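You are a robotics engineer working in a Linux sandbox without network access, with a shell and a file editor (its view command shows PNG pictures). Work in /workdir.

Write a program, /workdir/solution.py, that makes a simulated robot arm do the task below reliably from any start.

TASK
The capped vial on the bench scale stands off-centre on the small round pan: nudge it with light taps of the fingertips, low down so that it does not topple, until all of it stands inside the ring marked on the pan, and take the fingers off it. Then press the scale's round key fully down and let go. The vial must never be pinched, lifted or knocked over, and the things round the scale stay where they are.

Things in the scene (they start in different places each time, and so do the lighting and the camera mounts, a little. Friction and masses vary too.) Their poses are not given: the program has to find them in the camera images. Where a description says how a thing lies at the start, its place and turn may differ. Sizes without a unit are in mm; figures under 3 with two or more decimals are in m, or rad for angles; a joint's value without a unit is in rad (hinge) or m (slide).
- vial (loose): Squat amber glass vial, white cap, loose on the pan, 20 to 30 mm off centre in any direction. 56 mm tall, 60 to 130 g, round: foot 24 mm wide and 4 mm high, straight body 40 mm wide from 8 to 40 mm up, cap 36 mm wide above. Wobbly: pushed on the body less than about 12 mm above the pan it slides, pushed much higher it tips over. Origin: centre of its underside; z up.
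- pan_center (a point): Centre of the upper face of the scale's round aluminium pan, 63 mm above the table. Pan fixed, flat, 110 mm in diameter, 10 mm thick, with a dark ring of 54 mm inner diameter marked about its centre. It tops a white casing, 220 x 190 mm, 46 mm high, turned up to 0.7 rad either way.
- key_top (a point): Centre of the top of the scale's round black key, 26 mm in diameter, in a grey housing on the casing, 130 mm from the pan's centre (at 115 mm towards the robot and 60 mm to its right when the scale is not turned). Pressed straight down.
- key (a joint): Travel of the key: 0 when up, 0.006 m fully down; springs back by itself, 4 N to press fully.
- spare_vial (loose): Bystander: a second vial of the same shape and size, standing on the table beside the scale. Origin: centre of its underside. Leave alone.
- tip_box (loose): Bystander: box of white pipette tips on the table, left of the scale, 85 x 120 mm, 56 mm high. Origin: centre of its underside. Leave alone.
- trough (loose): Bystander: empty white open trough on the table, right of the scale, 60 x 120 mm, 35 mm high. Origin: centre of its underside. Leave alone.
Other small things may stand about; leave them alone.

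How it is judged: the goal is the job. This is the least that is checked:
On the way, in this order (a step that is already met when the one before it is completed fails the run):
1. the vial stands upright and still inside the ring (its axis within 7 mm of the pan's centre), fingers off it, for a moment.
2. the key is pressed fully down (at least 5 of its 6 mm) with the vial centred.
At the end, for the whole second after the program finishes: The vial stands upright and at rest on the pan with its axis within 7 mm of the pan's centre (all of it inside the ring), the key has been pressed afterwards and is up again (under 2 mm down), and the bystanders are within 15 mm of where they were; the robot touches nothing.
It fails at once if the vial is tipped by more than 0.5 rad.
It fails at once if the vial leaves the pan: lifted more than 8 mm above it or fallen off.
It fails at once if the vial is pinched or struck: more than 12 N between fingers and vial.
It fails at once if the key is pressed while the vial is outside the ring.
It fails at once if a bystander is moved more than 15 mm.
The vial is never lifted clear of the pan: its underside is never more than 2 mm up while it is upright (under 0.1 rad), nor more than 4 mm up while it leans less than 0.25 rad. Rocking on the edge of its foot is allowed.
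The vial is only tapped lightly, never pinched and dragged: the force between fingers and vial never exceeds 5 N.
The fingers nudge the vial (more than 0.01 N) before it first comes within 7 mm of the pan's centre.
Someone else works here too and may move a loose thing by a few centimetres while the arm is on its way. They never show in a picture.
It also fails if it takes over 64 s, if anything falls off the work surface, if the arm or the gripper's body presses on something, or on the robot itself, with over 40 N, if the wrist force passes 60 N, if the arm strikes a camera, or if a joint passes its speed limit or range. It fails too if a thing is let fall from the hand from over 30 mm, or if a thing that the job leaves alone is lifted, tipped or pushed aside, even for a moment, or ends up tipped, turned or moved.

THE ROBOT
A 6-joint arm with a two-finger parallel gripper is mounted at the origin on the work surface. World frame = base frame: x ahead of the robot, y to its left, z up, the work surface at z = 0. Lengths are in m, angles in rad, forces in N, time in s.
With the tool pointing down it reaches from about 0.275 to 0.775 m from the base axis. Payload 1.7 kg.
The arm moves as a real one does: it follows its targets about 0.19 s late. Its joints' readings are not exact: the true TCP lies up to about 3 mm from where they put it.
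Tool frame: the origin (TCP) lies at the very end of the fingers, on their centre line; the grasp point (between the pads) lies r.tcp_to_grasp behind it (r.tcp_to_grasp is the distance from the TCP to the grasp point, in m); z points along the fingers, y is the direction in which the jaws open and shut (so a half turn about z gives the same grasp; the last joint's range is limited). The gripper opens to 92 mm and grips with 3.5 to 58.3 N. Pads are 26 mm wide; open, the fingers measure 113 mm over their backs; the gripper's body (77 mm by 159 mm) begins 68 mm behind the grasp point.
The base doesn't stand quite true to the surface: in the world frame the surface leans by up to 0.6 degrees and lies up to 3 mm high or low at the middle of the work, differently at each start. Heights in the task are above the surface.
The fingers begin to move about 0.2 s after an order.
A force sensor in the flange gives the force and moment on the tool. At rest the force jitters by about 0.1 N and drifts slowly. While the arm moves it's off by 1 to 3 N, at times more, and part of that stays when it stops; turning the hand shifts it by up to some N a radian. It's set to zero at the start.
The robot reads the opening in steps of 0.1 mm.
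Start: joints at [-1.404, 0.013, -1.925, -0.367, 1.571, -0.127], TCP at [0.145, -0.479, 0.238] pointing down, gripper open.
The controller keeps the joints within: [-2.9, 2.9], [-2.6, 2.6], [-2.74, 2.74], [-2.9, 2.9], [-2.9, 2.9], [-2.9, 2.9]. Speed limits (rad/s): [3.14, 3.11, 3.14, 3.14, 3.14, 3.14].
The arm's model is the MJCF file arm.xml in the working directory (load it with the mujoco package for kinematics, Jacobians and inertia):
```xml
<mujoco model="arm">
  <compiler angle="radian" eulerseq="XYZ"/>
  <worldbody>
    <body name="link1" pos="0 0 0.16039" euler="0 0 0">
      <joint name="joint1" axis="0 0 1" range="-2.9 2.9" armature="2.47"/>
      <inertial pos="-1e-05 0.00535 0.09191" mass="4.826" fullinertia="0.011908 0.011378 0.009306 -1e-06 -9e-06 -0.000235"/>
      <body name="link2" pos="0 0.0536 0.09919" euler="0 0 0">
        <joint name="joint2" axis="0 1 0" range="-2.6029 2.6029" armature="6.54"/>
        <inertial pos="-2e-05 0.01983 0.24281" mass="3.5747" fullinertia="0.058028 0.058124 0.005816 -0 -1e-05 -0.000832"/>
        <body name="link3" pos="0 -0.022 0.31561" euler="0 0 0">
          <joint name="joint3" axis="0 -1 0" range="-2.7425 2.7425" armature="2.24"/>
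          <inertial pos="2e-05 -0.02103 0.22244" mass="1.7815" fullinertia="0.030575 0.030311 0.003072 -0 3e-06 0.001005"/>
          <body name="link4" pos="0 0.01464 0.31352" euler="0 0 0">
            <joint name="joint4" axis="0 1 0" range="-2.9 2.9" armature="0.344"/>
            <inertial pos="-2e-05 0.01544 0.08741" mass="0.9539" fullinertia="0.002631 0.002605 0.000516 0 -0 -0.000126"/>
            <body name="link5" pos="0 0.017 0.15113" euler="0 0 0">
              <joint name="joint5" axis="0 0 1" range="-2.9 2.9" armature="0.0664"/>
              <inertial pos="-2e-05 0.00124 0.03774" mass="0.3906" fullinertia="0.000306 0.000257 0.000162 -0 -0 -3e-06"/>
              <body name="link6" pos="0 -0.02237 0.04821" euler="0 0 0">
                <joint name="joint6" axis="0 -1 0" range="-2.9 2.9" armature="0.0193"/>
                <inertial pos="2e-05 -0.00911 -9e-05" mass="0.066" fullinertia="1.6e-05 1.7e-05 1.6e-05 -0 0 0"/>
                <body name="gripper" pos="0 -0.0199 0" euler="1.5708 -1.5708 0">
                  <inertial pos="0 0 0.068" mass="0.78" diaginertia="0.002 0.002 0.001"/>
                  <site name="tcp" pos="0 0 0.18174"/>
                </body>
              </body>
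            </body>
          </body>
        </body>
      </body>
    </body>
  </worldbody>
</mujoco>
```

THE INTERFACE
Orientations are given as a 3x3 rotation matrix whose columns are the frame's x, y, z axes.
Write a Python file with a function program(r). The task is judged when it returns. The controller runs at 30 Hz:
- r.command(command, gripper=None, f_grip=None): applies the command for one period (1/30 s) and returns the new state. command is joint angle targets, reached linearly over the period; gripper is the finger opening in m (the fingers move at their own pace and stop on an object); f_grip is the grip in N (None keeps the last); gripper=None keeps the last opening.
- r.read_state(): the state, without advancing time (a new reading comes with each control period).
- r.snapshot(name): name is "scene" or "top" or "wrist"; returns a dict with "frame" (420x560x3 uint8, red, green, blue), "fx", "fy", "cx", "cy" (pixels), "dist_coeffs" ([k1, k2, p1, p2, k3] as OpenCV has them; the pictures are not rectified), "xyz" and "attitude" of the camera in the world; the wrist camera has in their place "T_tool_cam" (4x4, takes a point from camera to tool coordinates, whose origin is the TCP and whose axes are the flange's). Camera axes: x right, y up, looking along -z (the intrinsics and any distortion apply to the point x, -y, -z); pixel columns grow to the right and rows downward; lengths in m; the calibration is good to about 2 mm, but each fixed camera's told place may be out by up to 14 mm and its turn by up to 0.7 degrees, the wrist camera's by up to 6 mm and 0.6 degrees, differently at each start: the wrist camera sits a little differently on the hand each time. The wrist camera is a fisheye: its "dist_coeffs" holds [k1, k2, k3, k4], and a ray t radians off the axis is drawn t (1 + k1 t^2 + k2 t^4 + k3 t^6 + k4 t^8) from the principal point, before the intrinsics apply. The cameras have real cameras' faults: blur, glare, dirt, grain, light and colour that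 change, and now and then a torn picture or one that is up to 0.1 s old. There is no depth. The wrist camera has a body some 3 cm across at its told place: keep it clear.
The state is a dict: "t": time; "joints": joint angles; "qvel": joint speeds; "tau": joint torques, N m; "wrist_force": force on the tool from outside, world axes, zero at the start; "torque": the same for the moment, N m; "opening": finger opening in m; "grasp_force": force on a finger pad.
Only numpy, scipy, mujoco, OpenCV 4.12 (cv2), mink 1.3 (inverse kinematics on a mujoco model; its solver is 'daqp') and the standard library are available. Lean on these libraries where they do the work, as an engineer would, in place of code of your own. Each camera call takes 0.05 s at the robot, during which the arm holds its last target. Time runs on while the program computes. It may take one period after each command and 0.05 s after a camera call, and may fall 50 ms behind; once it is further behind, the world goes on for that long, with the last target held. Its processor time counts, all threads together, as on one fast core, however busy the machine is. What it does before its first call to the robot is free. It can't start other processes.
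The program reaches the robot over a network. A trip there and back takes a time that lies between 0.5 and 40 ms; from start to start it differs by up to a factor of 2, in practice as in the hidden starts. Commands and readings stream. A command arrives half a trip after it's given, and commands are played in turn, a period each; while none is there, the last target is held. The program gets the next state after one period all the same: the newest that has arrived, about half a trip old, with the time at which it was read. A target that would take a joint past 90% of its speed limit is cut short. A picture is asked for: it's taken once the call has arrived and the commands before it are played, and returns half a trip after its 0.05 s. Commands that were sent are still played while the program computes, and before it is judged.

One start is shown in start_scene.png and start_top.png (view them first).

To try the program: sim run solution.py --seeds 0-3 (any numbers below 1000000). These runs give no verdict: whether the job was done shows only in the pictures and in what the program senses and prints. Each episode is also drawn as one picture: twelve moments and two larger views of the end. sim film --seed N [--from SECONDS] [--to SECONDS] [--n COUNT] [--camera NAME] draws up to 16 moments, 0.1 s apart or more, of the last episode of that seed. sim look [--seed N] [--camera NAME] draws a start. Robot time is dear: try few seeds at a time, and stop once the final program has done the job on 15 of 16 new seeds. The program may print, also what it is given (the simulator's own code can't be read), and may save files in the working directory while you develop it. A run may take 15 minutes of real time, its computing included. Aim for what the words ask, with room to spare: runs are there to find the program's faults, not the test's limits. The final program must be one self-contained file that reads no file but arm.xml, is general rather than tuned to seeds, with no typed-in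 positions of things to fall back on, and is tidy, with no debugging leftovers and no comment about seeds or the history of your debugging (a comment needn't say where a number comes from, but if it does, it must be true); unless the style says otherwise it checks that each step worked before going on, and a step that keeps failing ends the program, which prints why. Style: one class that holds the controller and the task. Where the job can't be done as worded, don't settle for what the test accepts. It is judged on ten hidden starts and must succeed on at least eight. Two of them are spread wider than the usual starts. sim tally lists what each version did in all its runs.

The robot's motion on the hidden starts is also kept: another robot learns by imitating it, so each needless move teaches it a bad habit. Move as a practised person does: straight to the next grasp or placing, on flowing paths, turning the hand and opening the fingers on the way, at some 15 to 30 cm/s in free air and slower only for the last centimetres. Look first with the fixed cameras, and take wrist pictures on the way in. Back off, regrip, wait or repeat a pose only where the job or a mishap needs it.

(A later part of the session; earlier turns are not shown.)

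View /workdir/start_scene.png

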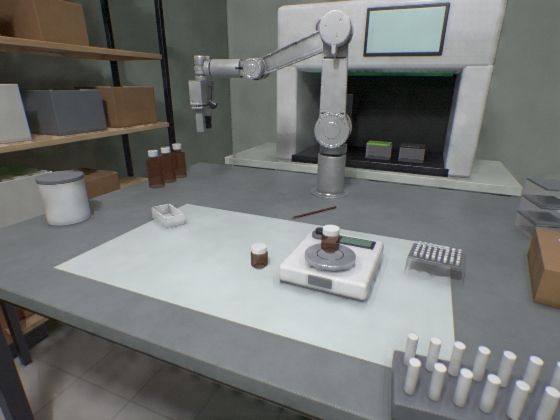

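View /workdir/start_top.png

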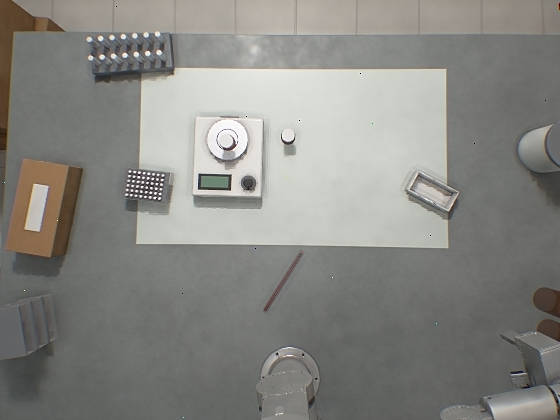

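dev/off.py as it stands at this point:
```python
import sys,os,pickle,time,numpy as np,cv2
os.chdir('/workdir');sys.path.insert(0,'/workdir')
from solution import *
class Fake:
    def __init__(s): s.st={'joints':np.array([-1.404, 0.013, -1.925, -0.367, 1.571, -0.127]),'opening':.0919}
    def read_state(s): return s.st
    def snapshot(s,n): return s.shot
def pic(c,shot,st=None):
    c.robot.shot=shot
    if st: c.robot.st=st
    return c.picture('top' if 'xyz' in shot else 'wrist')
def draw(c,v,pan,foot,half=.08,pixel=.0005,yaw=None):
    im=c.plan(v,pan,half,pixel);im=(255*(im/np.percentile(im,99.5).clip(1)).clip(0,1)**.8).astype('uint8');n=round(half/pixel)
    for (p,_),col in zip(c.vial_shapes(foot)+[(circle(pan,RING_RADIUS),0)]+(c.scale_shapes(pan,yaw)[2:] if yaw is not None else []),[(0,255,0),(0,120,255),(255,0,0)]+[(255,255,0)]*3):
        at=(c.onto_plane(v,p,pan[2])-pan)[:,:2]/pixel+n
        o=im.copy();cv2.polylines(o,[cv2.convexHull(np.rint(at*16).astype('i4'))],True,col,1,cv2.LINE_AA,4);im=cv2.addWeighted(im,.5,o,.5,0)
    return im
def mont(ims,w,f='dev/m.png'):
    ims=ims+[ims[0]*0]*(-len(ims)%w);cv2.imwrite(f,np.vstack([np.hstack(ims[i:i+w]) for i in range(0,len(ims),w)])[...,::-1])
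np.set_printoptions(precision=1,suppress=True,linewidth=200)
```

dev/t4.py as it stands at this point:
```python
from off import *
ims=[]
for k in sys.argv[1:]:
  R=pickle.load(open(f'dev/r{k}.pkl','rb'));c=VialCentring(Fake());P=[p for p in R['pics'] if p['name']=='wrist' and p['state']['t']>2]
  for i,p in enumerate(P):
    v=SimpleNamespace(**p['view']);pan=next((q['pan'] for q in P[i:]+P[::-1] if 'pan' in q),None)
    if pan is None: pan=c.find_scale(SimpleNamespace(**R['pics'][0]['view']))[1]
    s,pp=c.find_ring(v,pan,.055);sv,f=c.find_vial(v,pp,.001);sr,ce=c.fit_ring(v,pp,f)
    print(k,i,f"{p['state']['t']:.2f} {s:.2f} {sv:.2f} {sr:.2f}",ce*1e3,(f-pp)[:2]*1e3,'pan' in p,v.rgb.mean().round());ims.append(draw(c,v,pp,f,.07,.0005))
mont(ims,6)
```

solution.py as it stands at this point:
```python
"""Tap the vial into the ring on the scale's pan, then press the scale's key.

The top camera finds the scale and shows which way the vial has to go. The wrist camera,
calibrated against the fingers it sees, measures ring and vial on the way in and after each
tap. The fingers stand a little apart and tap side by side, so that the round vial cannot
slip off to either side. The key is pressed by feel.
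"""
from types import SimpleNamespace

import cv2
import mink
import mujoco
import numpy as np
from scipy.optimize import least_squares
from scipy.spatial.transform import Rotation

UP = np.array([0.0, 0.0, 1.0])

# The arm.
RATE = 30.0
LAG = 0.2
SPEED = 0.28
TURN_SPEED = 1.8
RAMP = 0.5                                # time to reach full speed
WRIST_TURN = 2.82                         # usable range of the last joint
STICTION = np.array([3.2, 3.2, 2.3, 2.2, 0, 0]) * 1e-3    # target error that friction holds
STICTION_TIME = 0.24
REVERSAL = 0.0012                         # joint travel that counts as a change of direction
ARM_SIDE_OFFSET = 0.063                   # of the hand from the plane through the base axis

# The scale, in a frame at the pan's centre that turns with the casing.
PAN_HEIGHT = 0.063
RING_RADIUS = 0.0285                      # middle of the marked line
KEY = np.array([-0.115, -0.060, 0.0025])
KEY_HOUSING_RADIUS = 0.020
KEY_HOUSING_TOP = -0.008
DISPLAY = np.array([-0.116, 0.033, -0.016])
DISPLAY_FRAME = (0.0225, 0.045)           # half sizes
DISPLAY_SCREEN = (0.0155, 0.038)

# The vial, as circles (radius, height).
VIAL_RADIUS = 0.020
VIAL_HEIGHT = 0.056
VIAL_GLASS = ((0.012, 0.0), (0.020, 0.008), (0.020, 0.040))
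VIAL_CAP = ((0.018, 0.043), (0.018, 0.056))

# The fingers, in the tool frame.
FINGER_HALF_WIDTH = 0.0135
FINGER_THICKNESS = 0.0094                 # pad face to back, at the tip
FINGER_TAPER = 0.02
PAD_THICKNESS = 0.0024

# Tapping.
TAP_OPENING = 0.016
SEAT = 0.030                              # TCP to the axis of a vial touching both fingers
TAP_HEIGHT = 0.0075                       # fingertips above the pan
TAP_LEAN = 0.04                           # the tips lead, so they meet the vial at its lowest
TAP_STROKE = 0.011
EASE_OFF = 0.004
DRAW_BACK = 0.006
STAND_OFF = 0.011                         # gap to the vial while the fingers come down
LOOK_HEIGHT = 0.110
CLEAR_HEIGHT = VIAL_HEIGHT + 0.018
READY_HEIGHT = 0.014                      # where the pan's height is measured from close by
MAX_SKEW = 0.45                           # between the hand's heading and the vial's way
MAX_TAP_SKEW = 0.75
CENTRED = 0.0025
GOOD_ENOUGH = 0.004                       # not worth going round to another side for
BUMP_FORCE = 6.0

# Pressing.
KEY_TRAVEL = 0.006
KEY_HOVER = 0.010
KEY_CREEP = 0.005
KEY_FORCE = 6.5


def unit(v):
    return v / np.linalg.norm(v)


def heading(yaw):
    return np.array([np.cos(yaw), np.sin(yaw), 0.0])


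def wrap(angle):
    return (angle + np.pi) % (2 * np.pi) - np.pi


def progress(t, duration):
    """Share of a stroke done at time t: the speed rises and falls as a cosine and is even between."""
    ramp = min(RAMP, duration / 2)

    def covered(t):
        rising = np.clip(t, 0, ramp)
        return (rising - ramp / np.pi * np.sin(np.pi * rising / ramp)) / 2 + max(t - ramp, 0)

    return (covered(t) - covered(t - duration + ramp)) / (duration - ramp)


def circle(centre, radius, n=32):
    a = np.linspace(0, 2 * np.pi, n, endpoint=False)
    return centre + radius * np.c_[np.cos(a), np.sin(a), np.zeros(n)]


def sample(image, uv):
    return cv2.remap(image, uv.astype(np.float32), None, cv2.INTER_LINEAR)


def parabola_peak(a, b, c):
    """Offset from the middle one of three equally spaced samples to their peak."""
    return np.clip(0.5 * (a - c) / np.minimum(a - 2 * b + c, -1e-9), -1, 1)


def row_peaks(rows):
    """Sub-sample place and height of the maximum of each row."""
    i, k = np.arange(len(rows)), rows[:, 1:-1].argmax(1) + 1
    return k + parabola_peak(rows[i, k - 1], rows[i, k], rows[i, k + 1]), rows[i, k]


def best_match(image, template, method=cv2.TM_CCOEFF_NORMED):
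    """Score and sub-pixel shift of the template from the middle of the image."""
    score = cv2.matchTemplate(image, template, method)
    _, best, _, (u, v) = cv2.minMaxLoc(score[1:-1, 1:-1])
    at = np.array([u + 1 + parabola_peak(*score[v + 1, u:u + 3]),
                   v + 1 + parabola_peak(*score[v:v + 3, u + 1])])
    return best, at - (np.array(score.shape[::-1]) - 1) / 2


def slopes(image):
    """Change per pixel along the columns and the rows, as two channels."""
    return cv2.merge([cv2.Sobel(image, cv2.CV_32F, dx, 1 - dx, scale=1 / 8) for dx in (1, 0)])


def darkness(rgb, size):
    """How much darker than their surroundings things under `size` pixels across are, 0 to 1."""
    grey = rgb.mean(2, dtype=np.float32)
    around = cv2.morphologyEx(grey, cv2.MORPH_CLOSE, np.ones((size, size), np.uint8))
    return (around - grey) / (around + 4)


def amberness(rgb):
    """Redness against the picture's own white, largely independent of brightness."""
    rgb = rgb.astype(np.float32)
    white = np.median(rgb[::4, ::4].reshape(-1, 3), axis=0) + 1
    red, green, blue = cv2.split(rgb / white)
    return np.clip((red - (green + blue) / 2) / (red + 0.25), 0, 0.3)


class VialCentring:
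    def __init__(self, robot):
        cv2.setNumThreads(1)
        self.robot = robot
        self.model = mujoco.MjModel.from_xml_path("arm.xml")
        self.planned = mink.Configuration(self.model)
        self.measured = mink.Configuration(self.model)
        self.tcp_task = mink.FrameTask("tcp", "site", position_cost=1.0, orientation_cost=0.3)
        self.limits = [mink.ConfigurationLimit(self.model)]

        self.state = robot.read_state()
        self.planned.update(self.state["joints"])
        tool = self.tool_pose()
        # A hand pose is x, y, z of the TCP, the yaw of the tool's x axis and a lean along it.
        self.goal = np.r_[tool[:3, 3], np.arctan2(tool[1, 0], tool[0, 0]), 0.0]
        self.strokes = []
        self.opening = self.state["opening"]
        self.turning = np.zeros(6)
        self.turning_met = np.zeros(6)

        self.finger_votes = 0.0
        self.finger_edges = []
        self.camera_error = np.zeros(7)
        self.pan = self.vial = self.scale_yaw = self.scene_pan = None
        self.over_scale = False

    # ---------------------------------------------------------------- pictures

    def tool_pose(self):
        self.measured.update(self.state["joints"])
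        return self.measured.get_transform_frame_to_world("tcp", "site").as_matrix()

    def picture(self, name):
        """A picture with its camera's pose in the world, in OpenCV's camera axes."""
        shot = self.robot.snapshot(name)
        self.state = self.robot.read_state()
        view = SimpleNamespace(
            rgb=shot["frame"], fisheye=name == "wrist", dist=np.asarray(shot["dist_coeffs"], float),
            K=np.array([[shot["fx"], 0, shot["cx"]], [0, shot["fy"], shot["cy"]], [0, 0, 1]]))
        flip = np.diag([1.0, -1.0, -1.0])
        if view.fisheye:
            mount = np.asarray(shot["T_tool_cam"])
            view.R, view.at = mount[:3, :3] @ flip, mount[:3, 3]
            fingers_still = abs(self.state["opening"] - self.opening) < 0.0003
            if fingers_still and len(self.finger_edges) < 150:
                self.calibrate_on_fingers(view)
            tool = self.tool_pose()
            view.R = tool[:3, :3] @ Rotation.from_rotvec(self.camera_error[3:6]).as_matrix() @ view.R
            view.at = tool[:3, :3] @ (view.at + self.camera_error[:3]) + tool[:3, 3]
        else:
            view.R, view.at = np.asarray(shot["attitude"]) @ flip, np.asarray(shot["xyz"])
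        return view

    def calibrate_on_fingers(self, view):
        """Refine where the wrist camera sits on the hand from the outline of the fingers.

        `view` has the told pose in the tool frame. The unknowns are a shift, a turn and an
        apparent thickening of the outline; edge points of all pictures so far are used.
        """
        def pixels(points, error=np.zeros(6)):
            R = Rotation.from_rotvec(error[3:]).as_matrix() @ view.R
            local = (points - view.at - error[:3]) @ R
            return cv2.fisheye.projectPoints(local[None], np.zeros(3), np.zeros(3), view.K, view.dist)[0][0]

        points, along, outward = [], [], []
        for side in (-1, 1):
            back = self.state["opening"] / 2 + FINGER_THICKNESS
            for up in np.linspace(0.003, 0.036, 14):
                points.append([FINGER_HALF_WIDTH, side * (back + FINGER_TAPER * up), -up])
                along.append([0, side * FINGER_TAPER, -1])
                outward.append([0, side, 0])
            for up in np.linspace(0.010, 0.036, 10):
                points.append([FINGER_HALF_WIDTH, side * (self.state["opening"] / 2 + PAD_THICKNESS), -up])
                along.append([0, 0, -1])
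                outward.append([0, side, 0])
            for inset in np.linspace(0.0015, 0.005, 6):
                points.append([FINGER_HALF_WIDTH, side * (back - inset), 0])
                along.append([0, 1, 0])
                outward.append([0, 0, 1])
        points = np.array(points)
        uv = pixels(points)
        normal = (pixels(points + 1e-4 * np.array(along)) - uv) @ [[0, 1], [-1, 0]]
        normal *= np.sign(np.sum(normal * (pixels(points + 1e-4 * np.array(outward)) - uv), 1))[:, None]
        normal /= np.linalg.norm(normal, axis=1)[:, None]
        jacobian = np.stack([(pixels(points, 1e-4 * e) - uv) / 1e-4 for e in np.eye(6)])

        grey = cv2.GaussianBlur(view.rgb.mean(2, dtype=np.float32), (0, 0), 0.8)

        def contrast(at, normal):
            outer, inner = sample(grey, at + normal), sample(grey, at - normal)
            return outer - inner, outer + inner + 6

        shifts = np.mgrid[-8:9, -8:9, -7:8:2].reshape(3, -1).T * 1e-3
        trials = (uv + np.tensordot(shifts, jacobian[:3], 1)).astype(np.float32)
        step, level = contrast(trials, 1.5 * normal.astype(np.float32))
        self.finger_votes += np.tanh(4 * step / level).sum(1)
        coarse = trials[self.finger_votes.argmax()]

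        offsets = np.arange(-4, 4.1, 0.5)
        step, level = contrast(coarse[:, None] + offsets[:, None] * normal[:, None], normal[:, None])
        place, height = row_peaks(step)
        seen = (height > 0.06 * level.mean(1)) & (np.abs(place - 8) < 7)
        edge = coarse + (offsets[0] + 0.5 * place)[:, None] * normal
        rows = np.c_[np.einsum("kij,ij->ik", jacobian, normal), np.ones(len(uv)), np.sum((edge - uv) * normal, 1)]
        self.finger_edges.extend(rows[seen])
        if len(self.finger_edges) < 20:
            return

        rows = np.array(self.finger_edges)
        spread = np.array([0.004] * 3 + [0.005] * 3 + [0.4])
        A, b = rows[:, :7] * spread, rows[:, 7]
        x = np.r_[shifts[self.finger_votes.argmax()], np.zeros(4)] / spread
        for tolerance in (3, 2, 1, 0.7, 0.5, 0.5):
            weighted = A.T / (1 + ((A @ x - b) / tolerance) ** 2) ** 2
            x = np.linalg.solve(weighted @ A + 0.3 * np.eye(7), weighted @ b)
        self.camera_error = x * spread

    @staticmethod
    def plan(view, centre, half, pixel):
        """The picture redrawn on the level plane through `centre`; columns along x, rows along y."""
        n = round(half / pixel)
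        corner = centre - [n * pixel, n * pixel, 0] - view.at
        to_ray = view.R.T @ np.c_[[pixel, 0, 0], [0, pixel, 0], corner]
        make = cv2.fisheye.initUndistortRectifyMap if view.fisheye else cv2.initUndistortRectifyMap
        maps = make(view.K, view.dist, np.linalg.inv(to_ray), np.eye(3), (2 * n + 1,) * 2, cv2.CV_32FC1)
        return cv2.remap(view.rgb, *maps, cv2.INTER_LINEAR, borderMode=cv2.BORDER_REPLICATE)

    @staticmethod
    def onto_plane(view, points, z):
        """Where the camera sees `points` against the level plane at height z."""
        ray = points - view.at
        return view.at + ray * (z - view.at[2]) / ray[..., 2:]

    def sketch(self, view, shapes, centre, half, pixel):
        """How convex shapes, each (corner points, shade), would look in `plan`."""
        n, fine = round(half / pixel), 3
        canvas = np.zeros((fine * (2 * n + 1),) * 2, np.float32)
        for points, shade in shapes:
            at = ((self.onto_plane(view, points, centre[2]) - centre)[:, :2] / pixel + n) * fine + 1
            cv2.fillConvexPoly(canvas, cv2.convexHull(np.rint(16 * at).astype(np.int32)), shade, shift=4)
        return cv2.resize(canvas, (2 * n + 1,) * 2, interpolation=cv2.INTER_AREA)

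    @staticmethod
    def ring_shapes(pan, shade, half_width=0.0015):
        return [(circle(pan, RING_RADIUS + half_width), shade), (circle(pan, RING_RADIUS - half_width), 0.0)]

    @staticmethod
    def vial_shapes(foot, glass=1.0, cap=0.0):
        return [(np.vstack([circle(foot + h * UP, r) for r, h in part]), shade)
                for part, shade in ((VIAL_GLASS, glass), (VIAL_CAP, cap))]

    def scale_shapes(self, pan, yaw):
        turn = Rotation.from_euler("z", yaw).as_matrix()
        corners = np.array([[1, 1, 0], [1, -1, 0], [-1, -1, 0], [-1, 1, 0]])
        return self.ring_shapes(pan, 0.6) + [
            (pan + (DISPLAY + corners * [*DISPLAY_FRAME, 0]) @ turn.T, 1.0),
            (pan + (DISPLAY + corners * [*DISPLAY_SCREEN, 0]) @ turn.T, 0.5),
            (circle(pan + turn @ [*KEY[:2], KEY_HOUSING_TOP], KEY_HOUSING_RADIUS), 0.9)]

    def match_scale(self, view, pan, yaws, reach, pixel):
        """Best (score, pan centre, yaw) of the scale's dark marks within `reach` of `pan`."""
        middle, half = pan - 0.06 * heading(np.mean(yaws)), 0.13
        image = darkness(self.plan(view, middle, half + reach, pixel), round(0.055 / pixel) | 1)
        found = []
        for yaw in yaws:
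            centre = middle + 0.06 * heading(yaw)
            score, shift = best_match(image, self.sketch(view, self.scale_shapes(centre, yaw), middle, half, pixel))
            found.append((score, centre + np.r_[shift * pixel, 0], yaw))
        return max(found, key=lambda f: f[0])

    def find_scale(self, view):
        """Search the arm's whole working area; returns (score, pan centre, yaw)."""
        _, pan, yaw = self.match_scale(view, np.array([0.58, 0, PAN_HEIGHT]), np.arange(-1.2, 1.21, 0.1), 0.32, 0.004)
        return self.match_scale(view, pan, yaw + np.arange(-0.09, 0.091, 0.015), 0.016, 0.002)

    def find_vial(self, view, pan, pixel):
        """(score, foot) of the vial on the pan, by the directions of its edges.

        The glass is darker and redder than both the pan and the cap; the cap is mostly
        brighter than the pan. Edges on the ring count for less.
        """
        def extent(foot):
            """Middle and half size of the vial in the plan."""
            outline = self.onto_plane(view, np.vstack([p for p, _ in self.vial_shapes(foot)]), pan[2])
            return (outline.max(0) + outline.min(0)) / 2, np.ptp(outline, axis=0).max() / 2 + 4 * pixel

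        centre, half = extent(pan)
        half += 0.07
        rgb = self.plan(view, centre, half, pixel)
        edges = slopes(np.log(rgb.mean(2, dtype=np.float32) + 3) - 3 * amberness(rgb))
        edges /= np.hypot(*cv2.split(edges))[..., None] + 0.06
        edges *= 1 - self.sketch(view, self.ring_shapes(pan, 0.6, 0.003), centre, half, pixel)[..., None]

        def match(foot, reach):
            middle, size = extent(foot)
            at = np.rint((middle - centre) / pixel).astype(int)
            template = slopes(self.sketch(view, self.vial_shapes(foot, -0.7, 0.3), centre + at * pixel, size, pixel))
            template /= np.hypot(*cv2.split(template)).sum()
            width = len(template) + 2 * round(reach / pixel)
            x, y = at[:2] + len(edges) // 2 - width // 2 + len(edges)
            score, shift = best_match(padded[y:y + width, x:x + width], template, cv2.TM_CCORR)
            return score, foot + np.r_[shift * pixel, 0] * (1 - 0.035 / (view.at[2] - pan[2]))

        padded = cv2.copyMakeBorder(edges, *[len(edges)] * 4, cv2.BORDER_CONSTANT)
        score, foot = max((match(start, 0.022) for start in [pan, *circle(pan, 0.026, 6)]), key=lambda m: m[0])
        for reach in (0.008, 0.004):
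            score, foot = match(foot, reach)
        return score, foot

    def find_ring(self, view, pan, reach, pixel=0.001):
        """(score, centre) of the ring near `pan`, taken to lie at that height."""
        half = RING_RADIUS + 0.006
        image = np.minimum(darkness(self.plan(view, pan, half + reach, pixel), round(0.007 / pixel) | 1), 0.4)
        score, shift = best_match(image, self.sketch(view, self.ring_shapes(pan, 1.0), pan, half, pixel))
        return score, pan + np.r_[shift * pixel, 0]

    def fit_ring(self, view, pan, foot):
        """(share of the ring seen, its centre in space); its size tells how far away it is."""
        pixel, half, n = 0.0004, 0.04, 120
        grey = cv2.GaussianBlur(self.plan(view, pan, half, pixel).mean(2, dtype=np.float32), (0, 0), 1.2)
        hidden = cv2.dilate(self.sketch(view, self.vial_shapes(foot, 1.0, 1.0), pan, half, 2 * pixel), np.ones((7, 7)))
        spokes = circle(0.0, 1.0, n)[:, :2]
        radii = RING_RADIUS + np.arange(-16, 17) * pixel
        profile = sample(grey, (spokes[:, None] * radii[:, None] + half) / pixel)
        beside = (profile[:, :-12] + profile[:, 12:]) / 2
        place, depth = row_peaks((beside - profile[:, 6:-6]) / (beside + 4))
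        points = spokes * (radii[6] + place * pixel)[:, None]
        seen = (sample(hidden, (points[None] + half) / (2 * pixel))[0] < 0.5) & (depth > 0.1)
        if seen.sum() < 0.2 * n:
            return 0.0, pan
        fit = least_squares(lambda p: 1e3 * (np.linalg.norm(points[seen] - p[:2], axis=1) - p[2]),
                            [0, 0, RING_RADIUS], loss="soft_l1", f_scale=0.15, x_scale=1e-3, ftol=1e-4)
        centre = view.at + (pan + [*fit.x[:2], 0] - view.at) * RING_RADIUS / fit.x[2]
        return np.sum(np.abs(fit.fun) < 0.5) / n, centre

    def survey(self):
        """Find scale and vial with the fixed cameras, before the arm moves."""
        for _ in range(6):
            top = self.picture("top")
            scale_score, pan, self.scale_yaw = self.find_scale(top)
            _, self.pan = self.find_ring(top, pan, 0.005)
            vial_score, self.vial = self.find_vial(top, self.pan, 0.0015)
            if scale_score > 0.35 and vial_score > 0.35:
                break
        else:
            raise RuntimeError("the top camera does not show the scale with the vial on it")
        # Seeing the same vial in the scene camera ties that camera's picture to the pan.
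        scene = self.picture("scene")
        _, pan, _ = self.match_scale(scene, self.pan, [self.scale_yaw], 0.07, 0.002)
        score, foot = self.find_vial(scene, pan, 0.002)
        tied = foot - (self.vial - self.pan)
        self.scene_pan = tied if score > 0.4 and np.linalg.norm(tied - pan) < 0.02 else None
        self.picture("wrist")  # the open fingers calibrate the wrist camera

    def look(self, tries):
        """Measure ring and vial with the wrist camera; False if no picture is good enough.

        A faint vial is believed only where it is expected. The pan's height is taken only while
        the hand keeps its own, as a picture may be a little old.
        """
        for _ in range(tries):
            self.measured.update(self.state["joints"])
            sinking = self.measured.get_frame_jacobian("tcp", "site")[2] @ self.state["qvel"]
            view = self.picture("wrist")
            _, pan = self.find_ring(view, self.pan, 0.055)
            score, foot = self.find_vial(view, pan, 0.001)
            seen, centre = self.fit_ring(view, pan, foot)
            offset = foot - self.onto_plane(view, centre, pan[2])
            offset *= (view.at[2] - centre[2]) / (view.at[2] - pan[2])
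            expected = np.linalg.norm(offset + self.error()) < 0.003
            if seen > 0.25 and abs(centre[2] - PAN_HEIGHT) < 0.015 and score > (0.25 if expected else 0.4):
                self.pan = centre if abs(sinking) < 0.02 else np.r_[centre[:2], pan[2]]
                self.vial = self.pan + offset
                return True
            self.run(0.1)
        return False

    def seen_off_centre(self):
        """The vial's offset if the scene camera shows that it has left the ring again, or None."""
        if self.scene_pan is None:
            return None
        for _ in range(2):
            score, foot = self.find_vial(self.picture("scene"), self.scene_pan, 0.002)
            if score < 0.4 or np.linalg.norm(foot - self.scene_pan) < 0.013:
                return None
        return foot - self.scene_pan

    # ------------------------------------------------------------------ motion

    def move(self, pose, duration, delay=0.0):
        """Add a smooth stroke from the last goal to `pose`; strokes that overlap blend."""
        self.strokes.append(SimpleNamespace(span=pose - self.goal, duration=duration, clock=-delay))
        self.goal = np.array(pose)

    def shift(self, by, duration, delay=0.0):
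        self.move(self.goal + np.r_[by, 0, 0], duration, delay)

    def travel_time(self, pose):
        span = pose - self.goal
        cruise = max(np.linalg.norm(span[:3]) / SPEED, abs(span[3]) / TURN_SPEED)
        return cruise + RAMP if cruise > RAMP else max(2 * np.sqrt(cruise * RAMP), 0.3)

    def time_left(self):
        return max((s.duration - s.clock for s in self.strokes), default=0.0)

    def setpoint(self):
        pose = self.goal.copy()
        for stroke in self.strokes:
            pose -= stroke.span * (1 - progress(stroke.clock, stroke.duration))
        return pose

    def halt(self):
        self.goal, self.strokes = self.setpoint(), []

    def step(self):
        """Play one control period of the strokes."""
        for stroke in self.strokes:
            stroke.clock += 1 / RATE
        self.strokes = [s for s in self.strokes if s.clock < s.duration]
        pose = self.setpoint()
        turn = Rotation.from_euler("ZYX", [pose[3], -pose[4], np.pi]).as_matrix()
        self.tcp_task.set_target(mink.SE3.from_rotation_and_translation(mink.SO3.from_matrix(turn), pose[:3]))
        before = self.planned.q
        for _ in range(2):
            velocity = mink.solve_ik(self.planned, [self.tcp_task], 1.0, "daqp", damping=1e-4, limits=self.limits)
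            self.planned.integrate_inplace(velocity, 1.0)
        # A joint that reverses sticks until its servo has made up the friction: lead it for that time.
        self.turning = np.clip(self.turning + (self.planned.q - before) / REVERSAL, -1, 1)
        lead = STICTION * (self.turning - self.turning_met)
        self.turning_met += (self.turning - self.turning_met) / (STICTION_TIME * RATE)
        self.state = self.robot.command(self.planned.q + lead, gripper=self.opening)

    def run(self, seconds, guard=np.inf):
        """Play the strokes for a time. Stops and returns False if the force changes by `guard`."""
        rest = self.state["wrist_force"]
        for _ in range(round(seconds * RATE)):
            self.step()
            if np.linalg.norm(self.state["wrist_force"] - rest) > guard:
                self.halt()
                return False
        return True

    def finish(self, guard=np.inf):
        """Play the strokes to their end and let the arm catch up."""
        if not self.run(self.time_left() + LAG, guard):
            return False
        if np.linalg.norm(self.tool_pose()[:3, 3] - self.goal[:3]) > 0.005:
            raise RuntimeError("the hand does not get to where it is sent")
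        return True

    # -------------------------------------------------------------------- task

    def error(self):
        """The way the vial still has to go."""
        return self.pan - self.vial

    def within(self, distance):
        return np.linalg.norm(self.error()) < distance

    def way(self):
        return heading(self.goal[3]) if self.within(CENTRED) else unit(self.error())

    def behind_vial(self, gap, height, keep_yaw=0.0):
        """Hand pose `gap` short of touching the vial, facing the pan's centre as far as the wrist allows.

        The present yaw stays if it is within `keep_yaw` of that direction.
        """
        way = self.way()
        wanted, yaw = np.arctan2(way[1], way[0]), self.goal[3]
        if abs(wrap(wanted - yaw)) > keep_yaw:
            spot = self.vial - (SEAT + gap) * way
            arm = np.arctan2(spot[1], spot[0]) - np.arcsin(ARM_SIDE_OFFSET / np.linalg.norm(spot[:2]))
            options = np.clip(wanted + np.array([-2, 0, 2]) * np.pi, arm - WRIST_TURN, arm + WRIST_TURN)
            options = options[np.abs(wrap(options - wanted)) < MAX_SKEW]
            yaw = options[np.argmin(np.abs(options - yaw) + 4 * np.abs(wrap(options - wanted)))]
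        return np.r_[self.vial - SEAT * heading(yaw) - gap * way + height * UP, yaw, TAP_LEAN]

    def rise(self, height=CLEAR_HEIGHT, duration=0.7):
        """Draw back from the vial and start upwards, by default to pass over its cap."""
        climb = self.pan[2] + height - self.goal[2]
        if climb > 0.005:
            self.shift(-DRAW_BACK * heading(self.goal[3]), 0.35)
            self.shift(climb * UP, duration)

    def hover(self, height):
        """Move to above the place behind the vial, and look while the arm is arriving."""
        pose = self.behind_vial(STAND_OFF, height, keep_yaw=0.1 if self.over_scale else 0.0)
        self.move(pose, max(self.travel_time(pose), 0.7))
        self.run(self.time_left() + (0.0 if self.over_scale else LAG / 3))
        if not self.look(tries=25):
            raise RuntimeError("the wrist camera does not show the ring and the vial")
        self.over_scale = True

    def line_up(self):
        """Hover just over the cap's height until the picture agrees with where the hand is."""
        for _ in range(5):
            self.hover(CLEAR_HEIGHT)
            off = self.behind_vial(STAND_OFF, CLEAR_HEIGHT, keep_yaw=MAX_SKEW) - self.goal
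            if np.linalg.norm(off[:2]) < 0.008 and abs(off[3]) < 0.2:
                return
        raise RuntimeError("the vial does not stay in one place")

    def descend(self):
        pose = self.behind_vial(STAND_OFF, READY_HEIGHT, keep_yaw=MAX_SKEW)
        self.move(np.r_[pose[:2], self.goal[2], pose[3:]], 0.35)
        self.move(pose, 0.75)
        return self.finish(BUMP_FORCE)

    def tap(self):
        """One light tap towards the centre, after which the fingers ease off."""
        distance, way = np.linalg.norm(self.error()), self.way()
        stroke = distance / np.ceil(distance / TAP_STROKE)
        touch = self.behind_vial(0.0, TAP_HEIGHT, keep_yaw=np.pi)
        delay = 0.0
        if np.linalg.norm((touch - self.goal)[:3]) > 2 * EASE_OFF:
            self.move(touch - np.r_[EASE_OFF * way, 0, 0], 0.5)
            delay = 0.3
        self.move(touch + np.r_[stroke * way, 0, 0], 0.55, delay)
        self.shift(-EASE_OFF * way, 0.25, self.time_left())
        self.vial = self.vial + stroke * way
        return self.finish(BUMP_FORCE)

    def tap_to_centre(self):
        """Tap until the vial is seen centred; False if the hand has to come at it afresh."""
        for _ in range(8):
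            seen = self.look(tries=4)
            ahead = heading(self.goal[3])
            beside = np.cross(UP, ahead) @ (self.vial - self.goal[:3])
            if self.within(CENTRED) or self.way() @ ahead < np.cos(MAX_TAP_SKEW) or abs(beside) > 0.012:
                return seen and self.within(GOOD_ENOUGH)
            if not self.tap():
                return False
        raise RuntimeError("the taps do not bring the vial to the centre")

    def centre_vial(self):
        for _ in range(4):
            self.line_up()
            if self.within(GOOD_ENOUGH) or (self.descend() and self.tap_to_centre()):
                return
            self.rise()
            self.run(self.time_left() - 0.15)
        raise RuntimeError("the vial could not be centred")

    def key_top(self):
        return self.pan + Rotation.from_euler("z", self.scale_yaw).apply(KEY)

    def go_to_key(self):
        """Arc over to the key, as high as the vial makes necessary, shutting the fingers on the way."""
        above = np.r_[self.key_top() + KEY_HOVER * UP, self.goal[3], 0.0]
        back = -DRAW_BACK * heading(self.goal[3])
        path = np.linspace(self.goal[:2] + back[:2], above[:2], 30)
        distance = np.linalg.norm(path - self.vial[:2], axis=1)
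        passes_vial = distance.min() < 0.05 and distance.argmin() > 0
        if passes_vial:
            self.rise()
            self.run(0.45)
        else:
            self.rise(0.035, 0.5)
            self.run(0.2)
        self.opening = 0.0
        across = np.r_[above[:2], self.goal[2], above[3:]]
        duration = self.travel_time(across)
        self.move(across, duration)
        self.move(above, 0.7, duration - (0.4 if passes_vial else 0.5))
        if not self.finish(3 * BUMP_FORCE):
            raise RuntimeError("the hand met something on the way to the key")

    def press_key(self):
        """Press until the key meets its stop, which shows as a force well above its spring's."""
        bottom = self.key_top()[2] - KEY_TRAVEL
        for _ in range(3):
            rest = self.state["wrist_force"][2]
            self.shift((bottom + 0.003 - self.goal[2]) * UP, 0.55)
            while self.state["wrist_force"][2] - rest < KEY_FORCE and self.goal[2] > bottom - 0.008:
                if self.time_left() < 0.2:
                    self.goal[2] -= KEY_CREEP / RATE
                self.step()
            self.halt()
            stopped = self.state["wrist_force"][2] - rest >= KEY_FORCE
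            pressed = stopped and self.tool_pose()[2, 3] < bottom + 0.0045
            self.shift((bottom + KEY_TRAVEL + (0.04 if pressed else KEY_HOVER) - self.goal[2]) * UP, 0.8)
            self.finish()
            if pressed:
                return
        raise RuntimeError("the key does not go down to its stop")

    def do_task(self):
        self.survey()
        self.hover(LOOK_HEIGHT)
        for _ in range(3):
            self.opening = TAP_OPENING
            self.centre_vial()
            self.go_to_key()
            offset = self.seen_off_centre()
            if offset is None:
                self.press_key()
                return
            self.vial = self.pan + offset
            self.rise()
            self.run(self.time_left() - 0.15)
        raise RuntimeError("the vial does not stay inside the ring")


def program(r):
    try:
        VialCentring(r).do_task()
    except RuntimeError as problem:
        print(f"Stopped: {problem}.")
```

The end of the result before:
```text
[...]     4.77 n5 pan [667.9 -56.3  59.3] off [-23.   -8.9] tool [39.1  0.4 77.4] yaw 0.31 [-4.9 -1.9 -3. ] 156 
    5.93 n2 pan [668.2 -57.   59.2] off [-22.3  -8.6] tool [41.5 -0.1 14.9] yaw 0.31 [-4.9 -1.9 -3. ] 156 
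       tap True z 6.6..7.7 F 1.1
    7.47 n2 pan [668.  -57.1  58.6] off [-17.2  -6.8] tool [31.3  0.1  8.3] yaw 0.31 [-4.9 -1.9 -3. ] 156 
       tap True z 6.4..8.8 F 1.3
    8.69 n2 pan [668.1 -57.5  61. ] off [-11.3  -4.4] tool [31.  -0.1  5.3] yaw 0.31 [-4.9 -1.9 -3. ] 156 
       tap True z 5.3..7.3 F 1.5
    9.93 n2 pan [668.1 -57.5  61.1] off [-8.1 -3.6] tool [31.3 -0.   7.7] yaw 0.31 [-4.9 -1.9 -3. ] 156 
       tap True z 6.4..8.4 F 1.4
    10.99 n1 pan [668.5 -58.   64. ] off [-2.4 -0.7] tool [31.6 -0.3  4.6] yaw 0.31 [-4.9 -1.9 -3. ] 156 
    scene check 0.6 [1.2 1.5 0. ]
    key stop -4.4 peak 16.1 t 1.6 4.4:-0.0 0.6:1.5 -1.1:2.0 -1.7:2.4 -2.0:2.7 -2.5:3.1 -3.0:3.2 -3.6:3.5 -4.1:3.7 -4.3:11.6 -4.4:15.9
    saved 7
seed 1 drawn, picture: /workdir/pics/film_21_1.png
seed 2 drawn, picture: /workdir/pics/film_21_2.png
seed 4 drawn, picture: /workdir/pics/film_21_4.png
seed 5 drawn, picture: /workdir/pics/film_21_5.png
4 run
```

```bash
cd /workdir/dev; sed -i "s/^mont(ims,6)/mont(ims,8)/; s/f,.07,.0005))/f,.07,.0006));cv2.putText(ims[-1],str(i),(3,15),0,.5,(255,255,0))/" t4.py; python t4.py 8 7
```

View /workdir/dev/m.png

```text
8 0 3.34 0.14 0.26 0.00 [589.3  43.1  65.3] [-35.6 -12.7] False 0.0
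8 1 3.51 0.23 0.20 0.12 [527.7  28.1  86.3] [29.1 -0.7] False 1.0
8 2 3.67 0.31 0.29 0.30 [546.4  10.2  65.8] [ 6.1 17.7] True 2.0
8 3 4.44 0.33 0.26 0.28 [546.6   8.5  62.5] [ 5.3 18.7] False 2.0
8 4 4.61 0.31 0.29 0.27 [546.7   9.3  64.3] [ 4.9 18.8] True 2.0
8 5 5.61 0.29 0.15 0.33 [545.8   9.4  57.5] [ 5.7 22.6] False 3.0
8 6 5.78 0.30 0.17 0.33 [545.6   9.2  58.8] [ 5.9 20.9] False 3.0
8 7 5.95 0.30 0.18 0.34 [545.3   9.4  57.1] [ 6.  20.8] False 3.0
8 8 6.12 0.46 0.46 0.50 [556.   42.4  49.1] [-11.3 -37.8] True 10.0
8 9 8.98 0.50 0.59 0.50 [544.7   9.4  62.3] [ 4.4 16.3] True 5.0
8 10 11.28 0.37 0.19 0.32 [546.4   9.9  77.5] [ 3.4 18.7] True 2.0
8 11 12.28 0.47 0.64 0.66 [546.6   8.9  62.4] [ 4.9 17.2] False 15.0
8 12 12.45 0.15 0.17 0.08 [504.3  38.9  -7.3] [-3.3 35.6] False 1.0
8 13 12.62 0.32 0.16 0.35 [546.    9.1  61.6] [ 4.9 18.8] False 3.0
8 14 12.78 0.38 0.33 0.45 [546.4   8.9  63.9] [ 4.8 17.7] True 5.0
8 15 14.15 0.40 0.20 0.33 [546.3   9.1  64. ] [ 2.4 12.7] False 3.0
8 16 14.32 0.39 0.18 0.35 [546.4   8.9  64.6] [ 2.4 12.6] False 3.0
8 17 14.48 0.14 0.10 0.00 [501.6 -37.   63.9] [ 2.4 41.1] False 0.0
8 18 14.65 0.40 0.19 0.33 [546.3   8.9  63.7] [ 2.5 12.5] True 3.0
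8 19 15.82 0.38 0.10 0.00 [546.3   9.2  63.9] [-21.2 -20.2] False 2.0
8 20 15.98 0.39 0.12 0.00 [546.4   9.2  63.9] [-17.6 -26.9] False 4.0
8 21 16.15 0.40 0.20 0.33 [546.9   8.   69.1] [-0.4  3.1] False 4.0
8 22 16.32 0.19 0.02 0.00 [581.5  29.7  63.9] [-44.4 -10.6] True 0.0
8 23 17.72 0.31 0.27 0.31 [546.7   8.2  72.8] [-0.6  1.8] True 3.0
7 0 3.01 1.00 0.08 0.00 [701.  -81.1  62.4] [-37.3 -13.6] False 0.0
7 1 3.17 0.27 0.06 0.00 [661.1 -10.3  62.4] [-27.9 -25.7] False 0.0
7 2 3.34 0.62 0.72 0.68 [668.  -57.2  62.5] [-21.3  -7.5] True 14.0
7 3 4.11 0.23 0.41 0.00 [643.8 -66.4  59.3] [1.6 1.5] False 2.0
7 4 4.28 0.55 0.14 0.00 [708.9 -73.3  59.3] [31.4 22.4] False 1.0
7 5 4.44 0.24 0.46 0.00 [643.2 -66.4  59.3] [2.1 1.4] False 2.0
7 6 4.61 0.22 0.46 0.00 [643.2 -65.8  59.3] [2.1 0.8] False 2.0
7 7 4.77 0.28 0.45 0.07 [644.5 -67.3  74.3] [2.2 1.5] True 3.0
7 8 5.77 0.25 0.32 0.34 [668.5 -57.   58.4] [-23.1  -8.8] False 3.0
7 9 5.93 0.27 0.43 0.35 [668.2 -56.9  58.2] [-22.5  -8.3] True 3.0
7 10 7.30 0.16 0.09 0.00 [660.3 -34.9  58.6] [-23.2  36.2] False 0.0
7 11 7.47 0.35 0.31 0.41 [668.  -57.1  58.7] [-17.2  -6.6] True 3.0
7 12 8.53 0.16 0.31 0.08 [655.7 -33.5  66.8] [  2.6 -31.3] False 1.0
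7 13 8.69 0.35 0.32 0.46 [668.1 -57.5  61.1] [-11.4  -4.3] True 3.0
7 14 9.76 0.37 0.34 0.45 [668.1 -57.6  60.3] [-8.3 -3.4] False 3.0
7 15 9.93 0.35 0.31 0.38 [668.1 -57.5  61. ] [-8.2 -3.3] True 3.0
7 16 10.99 0.35 0.33 0.42 [668.4 -57.9  63.8] [-2.6 -0.5] True 3.0
```

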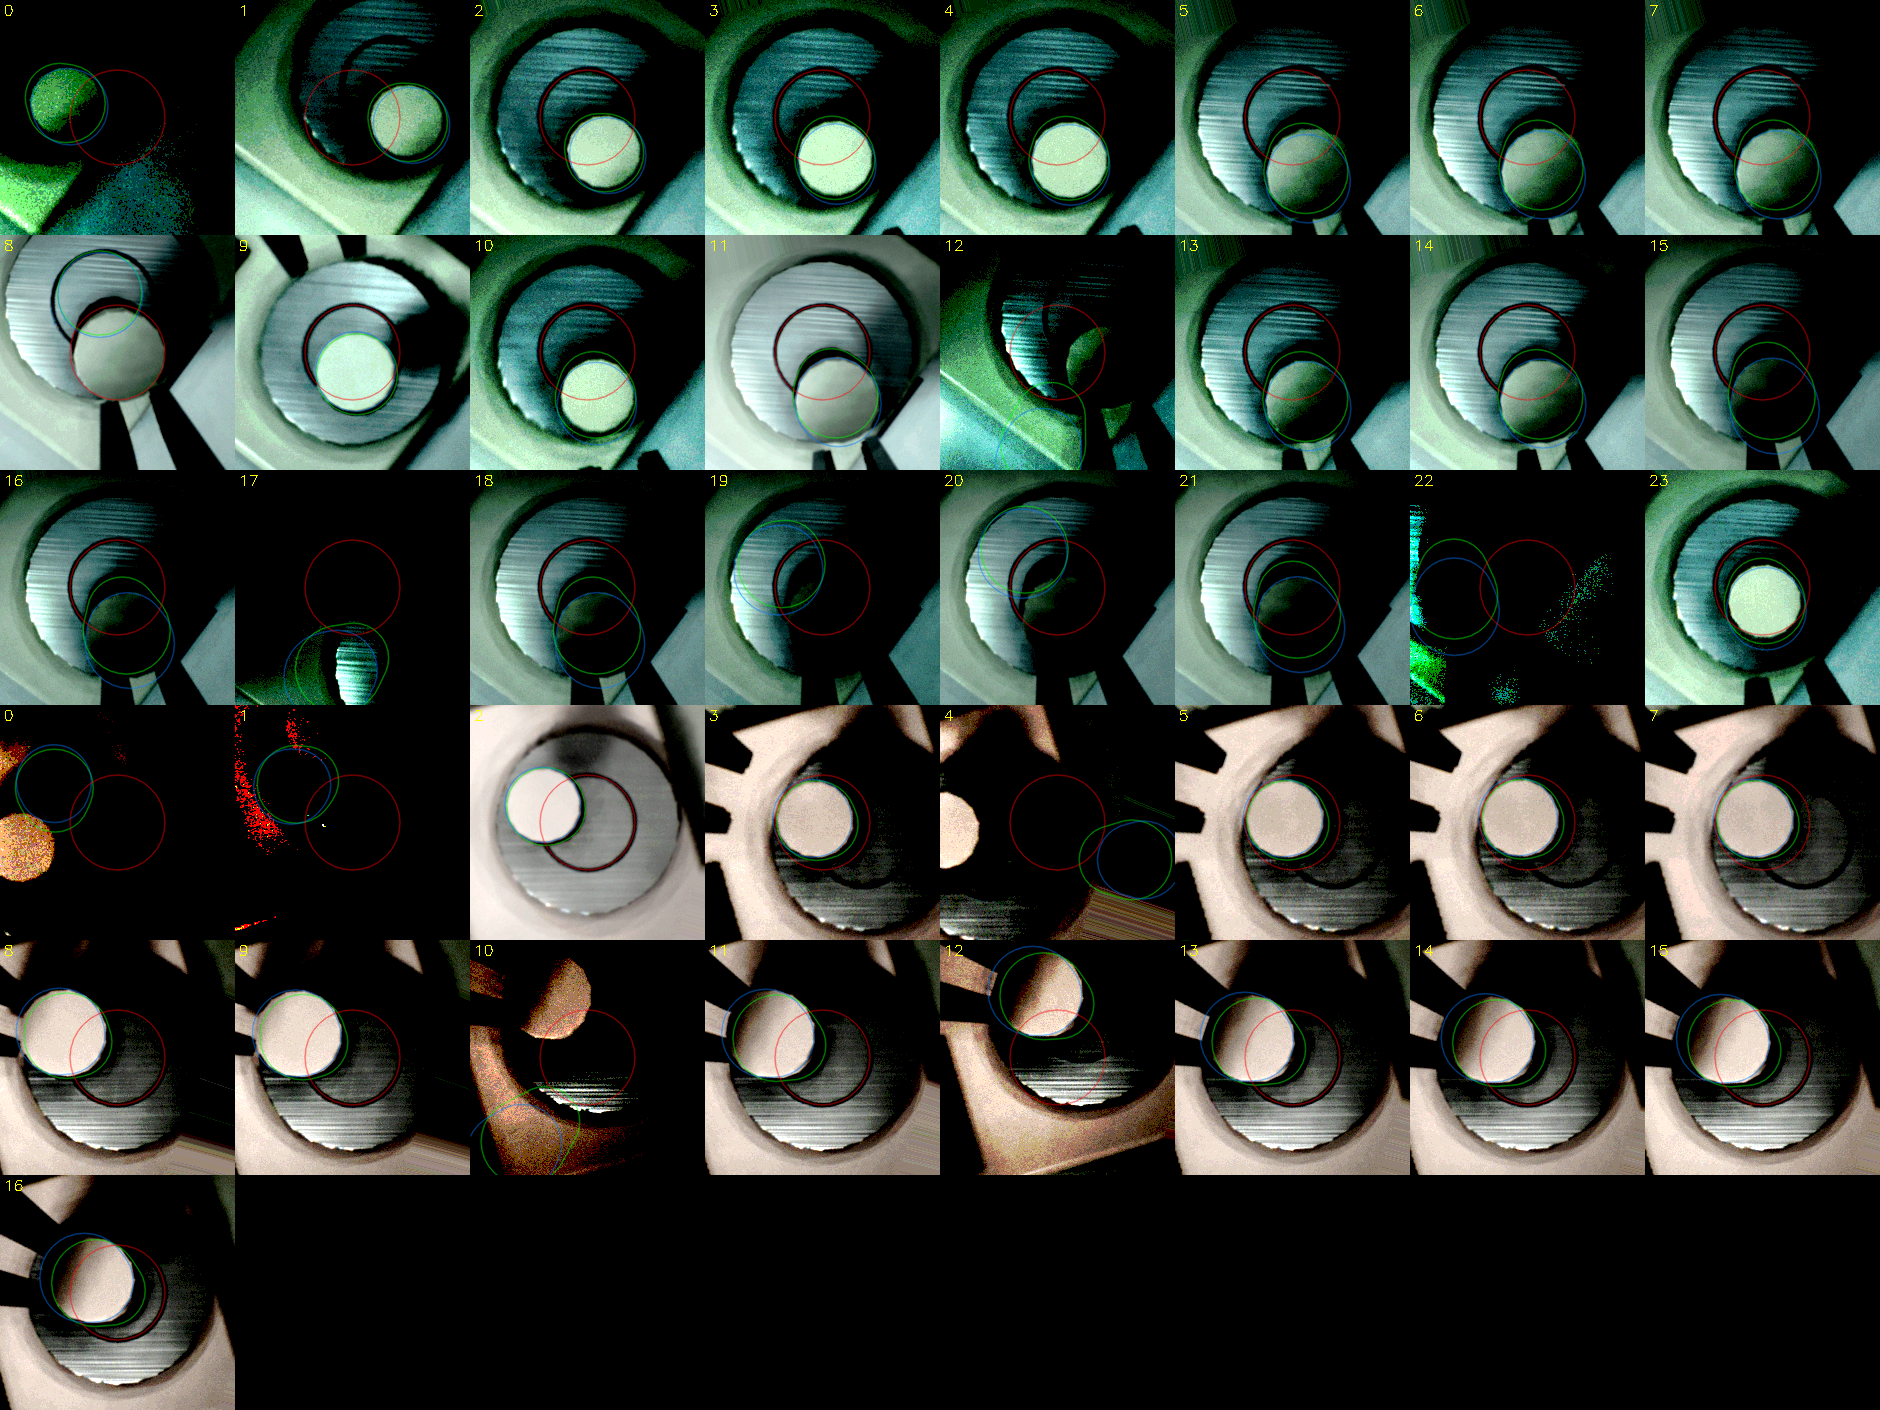

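```bash
cd /workdir; python - <<'E'
s=open('solution.py').read()
def rep(a,b):
    global s
    assert a in s,a
    s=s.replace(a,b)
def between(a,b,new):
    global s
    i=s.index(a);j=s.index(b,i);s=s[:i]+new+s[j:]
rep('''        def match(foot, reach):
''','''        n, around = len(rgb) // 2, round(0.04 / pixel)
        dim = np.percentile(rgb[n - around:n + around, n - around:n + around].mean(2), 25) < 3

        def match(foot, reach):
            shapes = [(circle(foot + VIAL_HEIGHT * UP, CAP_RADIUS), 1.0)] if dim else self.vial_shapes(foot, -0.7, 0.3)
''')
rep("self.sketch(view, self.vial_shapes(foot, -0.7, 0.3), centre + at","self.sketch(view, shapes, centre + at")
rep("VIAL_CAP = ((0.018, 0.043), (0.018, 0.056))","VIAL_CAP = ((CAP_RADIUS, 0.043), (CAP_RADIUS, VIAL_HEIGHT))")
rep("VIAL_RADIUS = 0.020\n","CAP_RADIUS = 0.018\n")
rep("Edges on the ring count for less.","In a dim picture only the cap's top shows. Edges on the ring count\n        for less.")
rep('''        """(share of the ring seen, its centre in space); its size tells how far away it is."""''','''        """Fit the part of the ring that shows; None if that is too little.

        Returns its centre if it lies at the height of `pan`, the height that its size
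        suggests, and how uncertain that height is.
        """''')
between("        if seen.sum() < 0.2 * n","    def survey",'''        if seen.sum() < 0.25 * n:
            return None

        def misses(circle_mm):
            return np.linalg.norm(1e3 * points[seen] - circle_mm[:2], axis=1) - circle_mm[2]

        free = least_squares(misses, [0, 0, 1e3 * RING_RADIUS], loss="soft_l1", f_scale=0.15, ftol=1e-4)
        on_ring = np.abs(free.fun) < 0.5
        if on_ring.sum() < 0.25 * n:
            return None
        slope = np.c_[spokes[seen][on_ring], np.ones(on_ring.sum())]
        covariance = np.linalg.inv(slope.T @ slope) * 0.0008 ** 2
        x, y, radius = 1e-3 * free.x
        distance = view.at[2] - pan[2]
        centre = np.array([x, y]) + covariance[2, :2] / covariance[2, 2] * (RING_RADIUS - radius)
        return (pan + np.r_[centre, 0], view.at[2] - distance * RING_RADIUS / radius,
                np.sqrt(covariance[2, 2]) * distance / RING_RADIUS)

''')
between('    def look(','    def seen_off','''    def measure(self, view, drift):
        """Update pan and vial from a wrist picture; False if it does not show them well enough.

        The pan's height is kept from the picture that tells it best; `drift` is how far the
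        hand has just moved, as a picture may be a little old. A faint vial only confirms the
        place where it is expected.
        """
        _, pan = self.find_ring(view, self.pan, 0.014 if self.over_scale else 0.055)
        score, foot = self.find_vial(view, pan, 0.001)
        ring = self.fit_ring(view, pan, foot)
        if ring is None:
            return False
        centre, height, doubt = ring
        doubt = np.hypot(doubt, drift[2])
        if abs(height - PAN_HEIGHT) > 0.012 + 2 * doubt:
            return False
        if doubt < 1.2 * self.height_doubt:
            ring = self.fit_ring(view, self.onto_plane(view, centre, height), foot)
            if ring is None:
                return False
            centre, foot = ring[0], self.onto_plane(view, foot, height)
        clear = score > 0.42
        if not clear and (score < 0.15 or np.linalg.norm(foot - centre + self.error()) > 0.004):
            return False
        self.height_doubt = min(self.height_doubt, doubt)
        self.pan, self.vial = centre, foot if clear else centre - self.error()
        return True

    def look(self, tries):
        """Take wrist pictures until one serves. Dim ones from a still hand are added up."""
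        light = None
        for _ in range(tries):
            drift = self.tool_pose()[:3, 3] - self.tool_pose(self.recent_joints[0])[:3, 3]
            view = self.picture("wrist")
            if light is not None and light.mean() < 25 and np.linalg.norm(drift) < 0.001:
                view.rgb = cv2.add(light, view.rgb)
            light = view.rgb
            if self.measure(view, drift):
                return True
            self.run(2 / RATE)
        return False

''')
rep('''    def tool_pose(self):
        self.measured.update(self.state["joints"])''','''    def tool_pose(self, joints=None):
        self.measured.update(self.state["joints"] if joints is None else joints)''')
rep("        self.over_scale = False\n","        self.height_doubt = 0.0035\n        self.over_scale = False\n")
rep("        self.strokes = []\n",'        self.strokes = []\n        self.recent_joints = deque([self.state["joints"]], maxlen=4)\n')
rep("lead, gripper=self.opening)\n",'lead, gripper=self.opening)\n        self.recent_joints.append(self.state["joints"])\n')
rep("from types","from collections import deque\nfrom types")
rep("tries=25","tries=50")
rep("seen = self.look(tries=4)","seen = self.look(tries=10 if self.within(CENTRED) else 2)")
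open('solution.py','w').write(s)
E
cd dev; cat > t8.py <<'E'
from off import *
ims=[]
for k in sys.argv[1:]:
  R=pickle.load(open(f'dev/r{k}.pkl','rb'));c=VialCentring(Fake());P=[p for p in R['pics'] if p['name']=='wrist' and p['state']['t']>2]
  pan=np.median([q['pan'] for q in P if 'pan' in q],axis=0)
  for i,p in enumerate(P):
    v=SimpleNamespace(**p['view'])
    s,pp=c.find_ring(v,pan,.014);sv,f=c.find_vial(v,pp,.001);r=c.fit_ring(v,pp,f)
    print(k,i,f"{p['state']['t']:.2f} {s:.2f} {sv:.2f}",r and (r[0][:2]*1e3,np.array(r[1:])*1e3),(f-(r[0] if r else pan))[:2]*1e3,v.rgb.mean().round());ims.append(draw(c,v,pp,f,.07,.0006));cv2.putText(ims[-1],str(i),(3,15),0,.5,(255,255,0))
mont(ims,8)
E
python t8.py 8 7 6
```

```text
8 0 3.34 0.10 0.22 None [ 6.3 21.2] 0.0
8 1 3.51 0.19 0.38 None [ 5.2 18.2] 1.0
8 2 3.67 0.30 0.24 (array([546.4,  10. ]), array([66.5,  4.2])) [ 4.9 18.3] 2.0
8 3 4.44 0.34 0.30 None [ -9.8 -25.6] 2.0
8 4 4.61 0.31 0.26 None [-10.4 -24.9] 2.0
8 5 5.61 0.34 0.21 None [-18.2 -14.2] 3.0
8 6 5.78 0.34 0.23 None [-18.7 -14. ] 3.0
8 7 5.95 0.33 0.19 None [-19.3 -13.7] 3.0
8 8 6.12 0.37 0.57 (array([546.3,   9. ]), array([61.7,  1.1])) [ 5. 17.] 10.0
8 9 8.98 0.47 0.56 (array([544.9,   9.8]), array([62.5,  2.1])) [ 4.2 15.6] 5.0
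8 10 11.28 0.37 0.26 None [-12.8 -25. ] 2.0
8 11 12.28 0.48 0.64 (array([546.6,   9.1]), array([62.4,  0.8])) [ 5.  17.2] 15.0
8 12 12.45 0.14 0.24 None [-31.6  49.1] 1.0
8 13 12.62 0.32 0.25 None [-19.9 -14.1] 3.0
8 14 12.78 0.37 0.30 None [ -6.6 -23.5] 5.0
8 15 14.15 0.41 0.21 None [-21.6 -12.1] 3.0
8 16 14.32 0.39 0.23 None [-21.4  -4.4] 3.0
8 17 14.48 0.08 0.14 None [-45.2   5.1] 0.0
8 18 14.65 0.40 0.23 None [-21.8  -7.1] 3.0
8 19 15.82 0.39 0.26 (array([546. ,   9.1]), array([71.3,  3.4])) [-29.9  38.7] 2.0
8 20 15.98 0.40 0.20 None [-21.9 -18.5] 4.0
8 21 16.15 0.40 0.21 None [-21.8 -18.3] 4.0
8 22 16.32 0.08 0.19 None [-45.9   1.9] 0.0
8 23 17.72 0.31 0.29 (array([546. ,   8.5]), array([74.6,  5.1])) [1.2 1. ] 3.0
7 0 3.01 0.09 0.13 None [-12.9 -30.4] 0.0
7 1 3.17 0.15 0.11 None [-34.2  23.9] 0.0
7 2 3.34 0.62 0.74 (array([668.2, -57.2]), array([62.5,  1.1])) [-21.5  -7.6] 14.0
7 3 4.11 0.10 0.34 None [-19.3  -6.6] 2.0
7 4 4.28 0.13 0.30 None [-23.2  -6.6] 1.0
7 5 4.44 0.20 0.30 None [-21.7  -6.7] 2.0
7 6 4.61 0.17 0.29 None [-21.1  -6.5] 2.0
7 7 4.77 0.27 0.30 (array([667.8, -56.4]), array([58.9,  1.6])) [-21.   -7.9] 3.0
7 8 5.77 0.24 0.27 (array([668.5, -57.4]), array([59. ,  4.1])) [-19.3  -6.8] 3.0
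7 9 5.93 0.25 0.45 (array([668.2, -57.3]), array([58.9,  3.6])) [-21.2  -7.7] 3.0
7 10 7.30 0.11 0.17 None [-2.2 25.6] 0.0
7 11 7.47 0.34 0.30 (array([668.1, -57.4]), array([58.5,  1.8])) [-15.6  -6.1] 3.0
7 12 8.53 0.11 0.21 None [-17.5  45.6] 1.0
7 13 8.69 0.34 0.21 (array([668.1, -57.5]), array([61.2,  1.7])) [-10.   -3.8] 3.0
7 14 9.76 0.38 0.29 (array([668. , -57.6]), array([59.8,  1.7])) [-6.6 -3. ] 3.0
7 15 9.93 0.34 0.29 (array([668.1, -57.5]), array([60.8,  2.3])) [-6.7 -2.8] 3.0
7 16 10.99 0.38 0.29 (array([668.3, -57.8]), array([63.7,  2.2])) [-1.4 -0.5] 3.0
6 0 3.30 0.49 0.61 (array([676.7,   4.6]), array([63.8,  1. ])) [-23.1   2.4] 126.0
6 1 4.08 0.50 0.63 (array([675.7,   3.7]), array([62.3,  0.9])) [-23.    2.4] 97.0
6 2 5.08 0.58 0.62 (array([676.5,   3.2]), array([64.9,  0.7])) [-23.4   2.5] 79.0
6 3 6.44 0.59 0.61 (array([676.2,   3.2]), array([64.9,  0.7])) [-14.9   1.3] 85.0
6 4 7.51 0.49 0.69 (array([676.1,   3.1]), array([64.5,  0.9])) [-7.1  0.7] 137.0
6 5 8.58 0.46 0.74 (array([676.1,   3.1]), array([64.3,  1. ])) [0.3 0.1] 105.0
```

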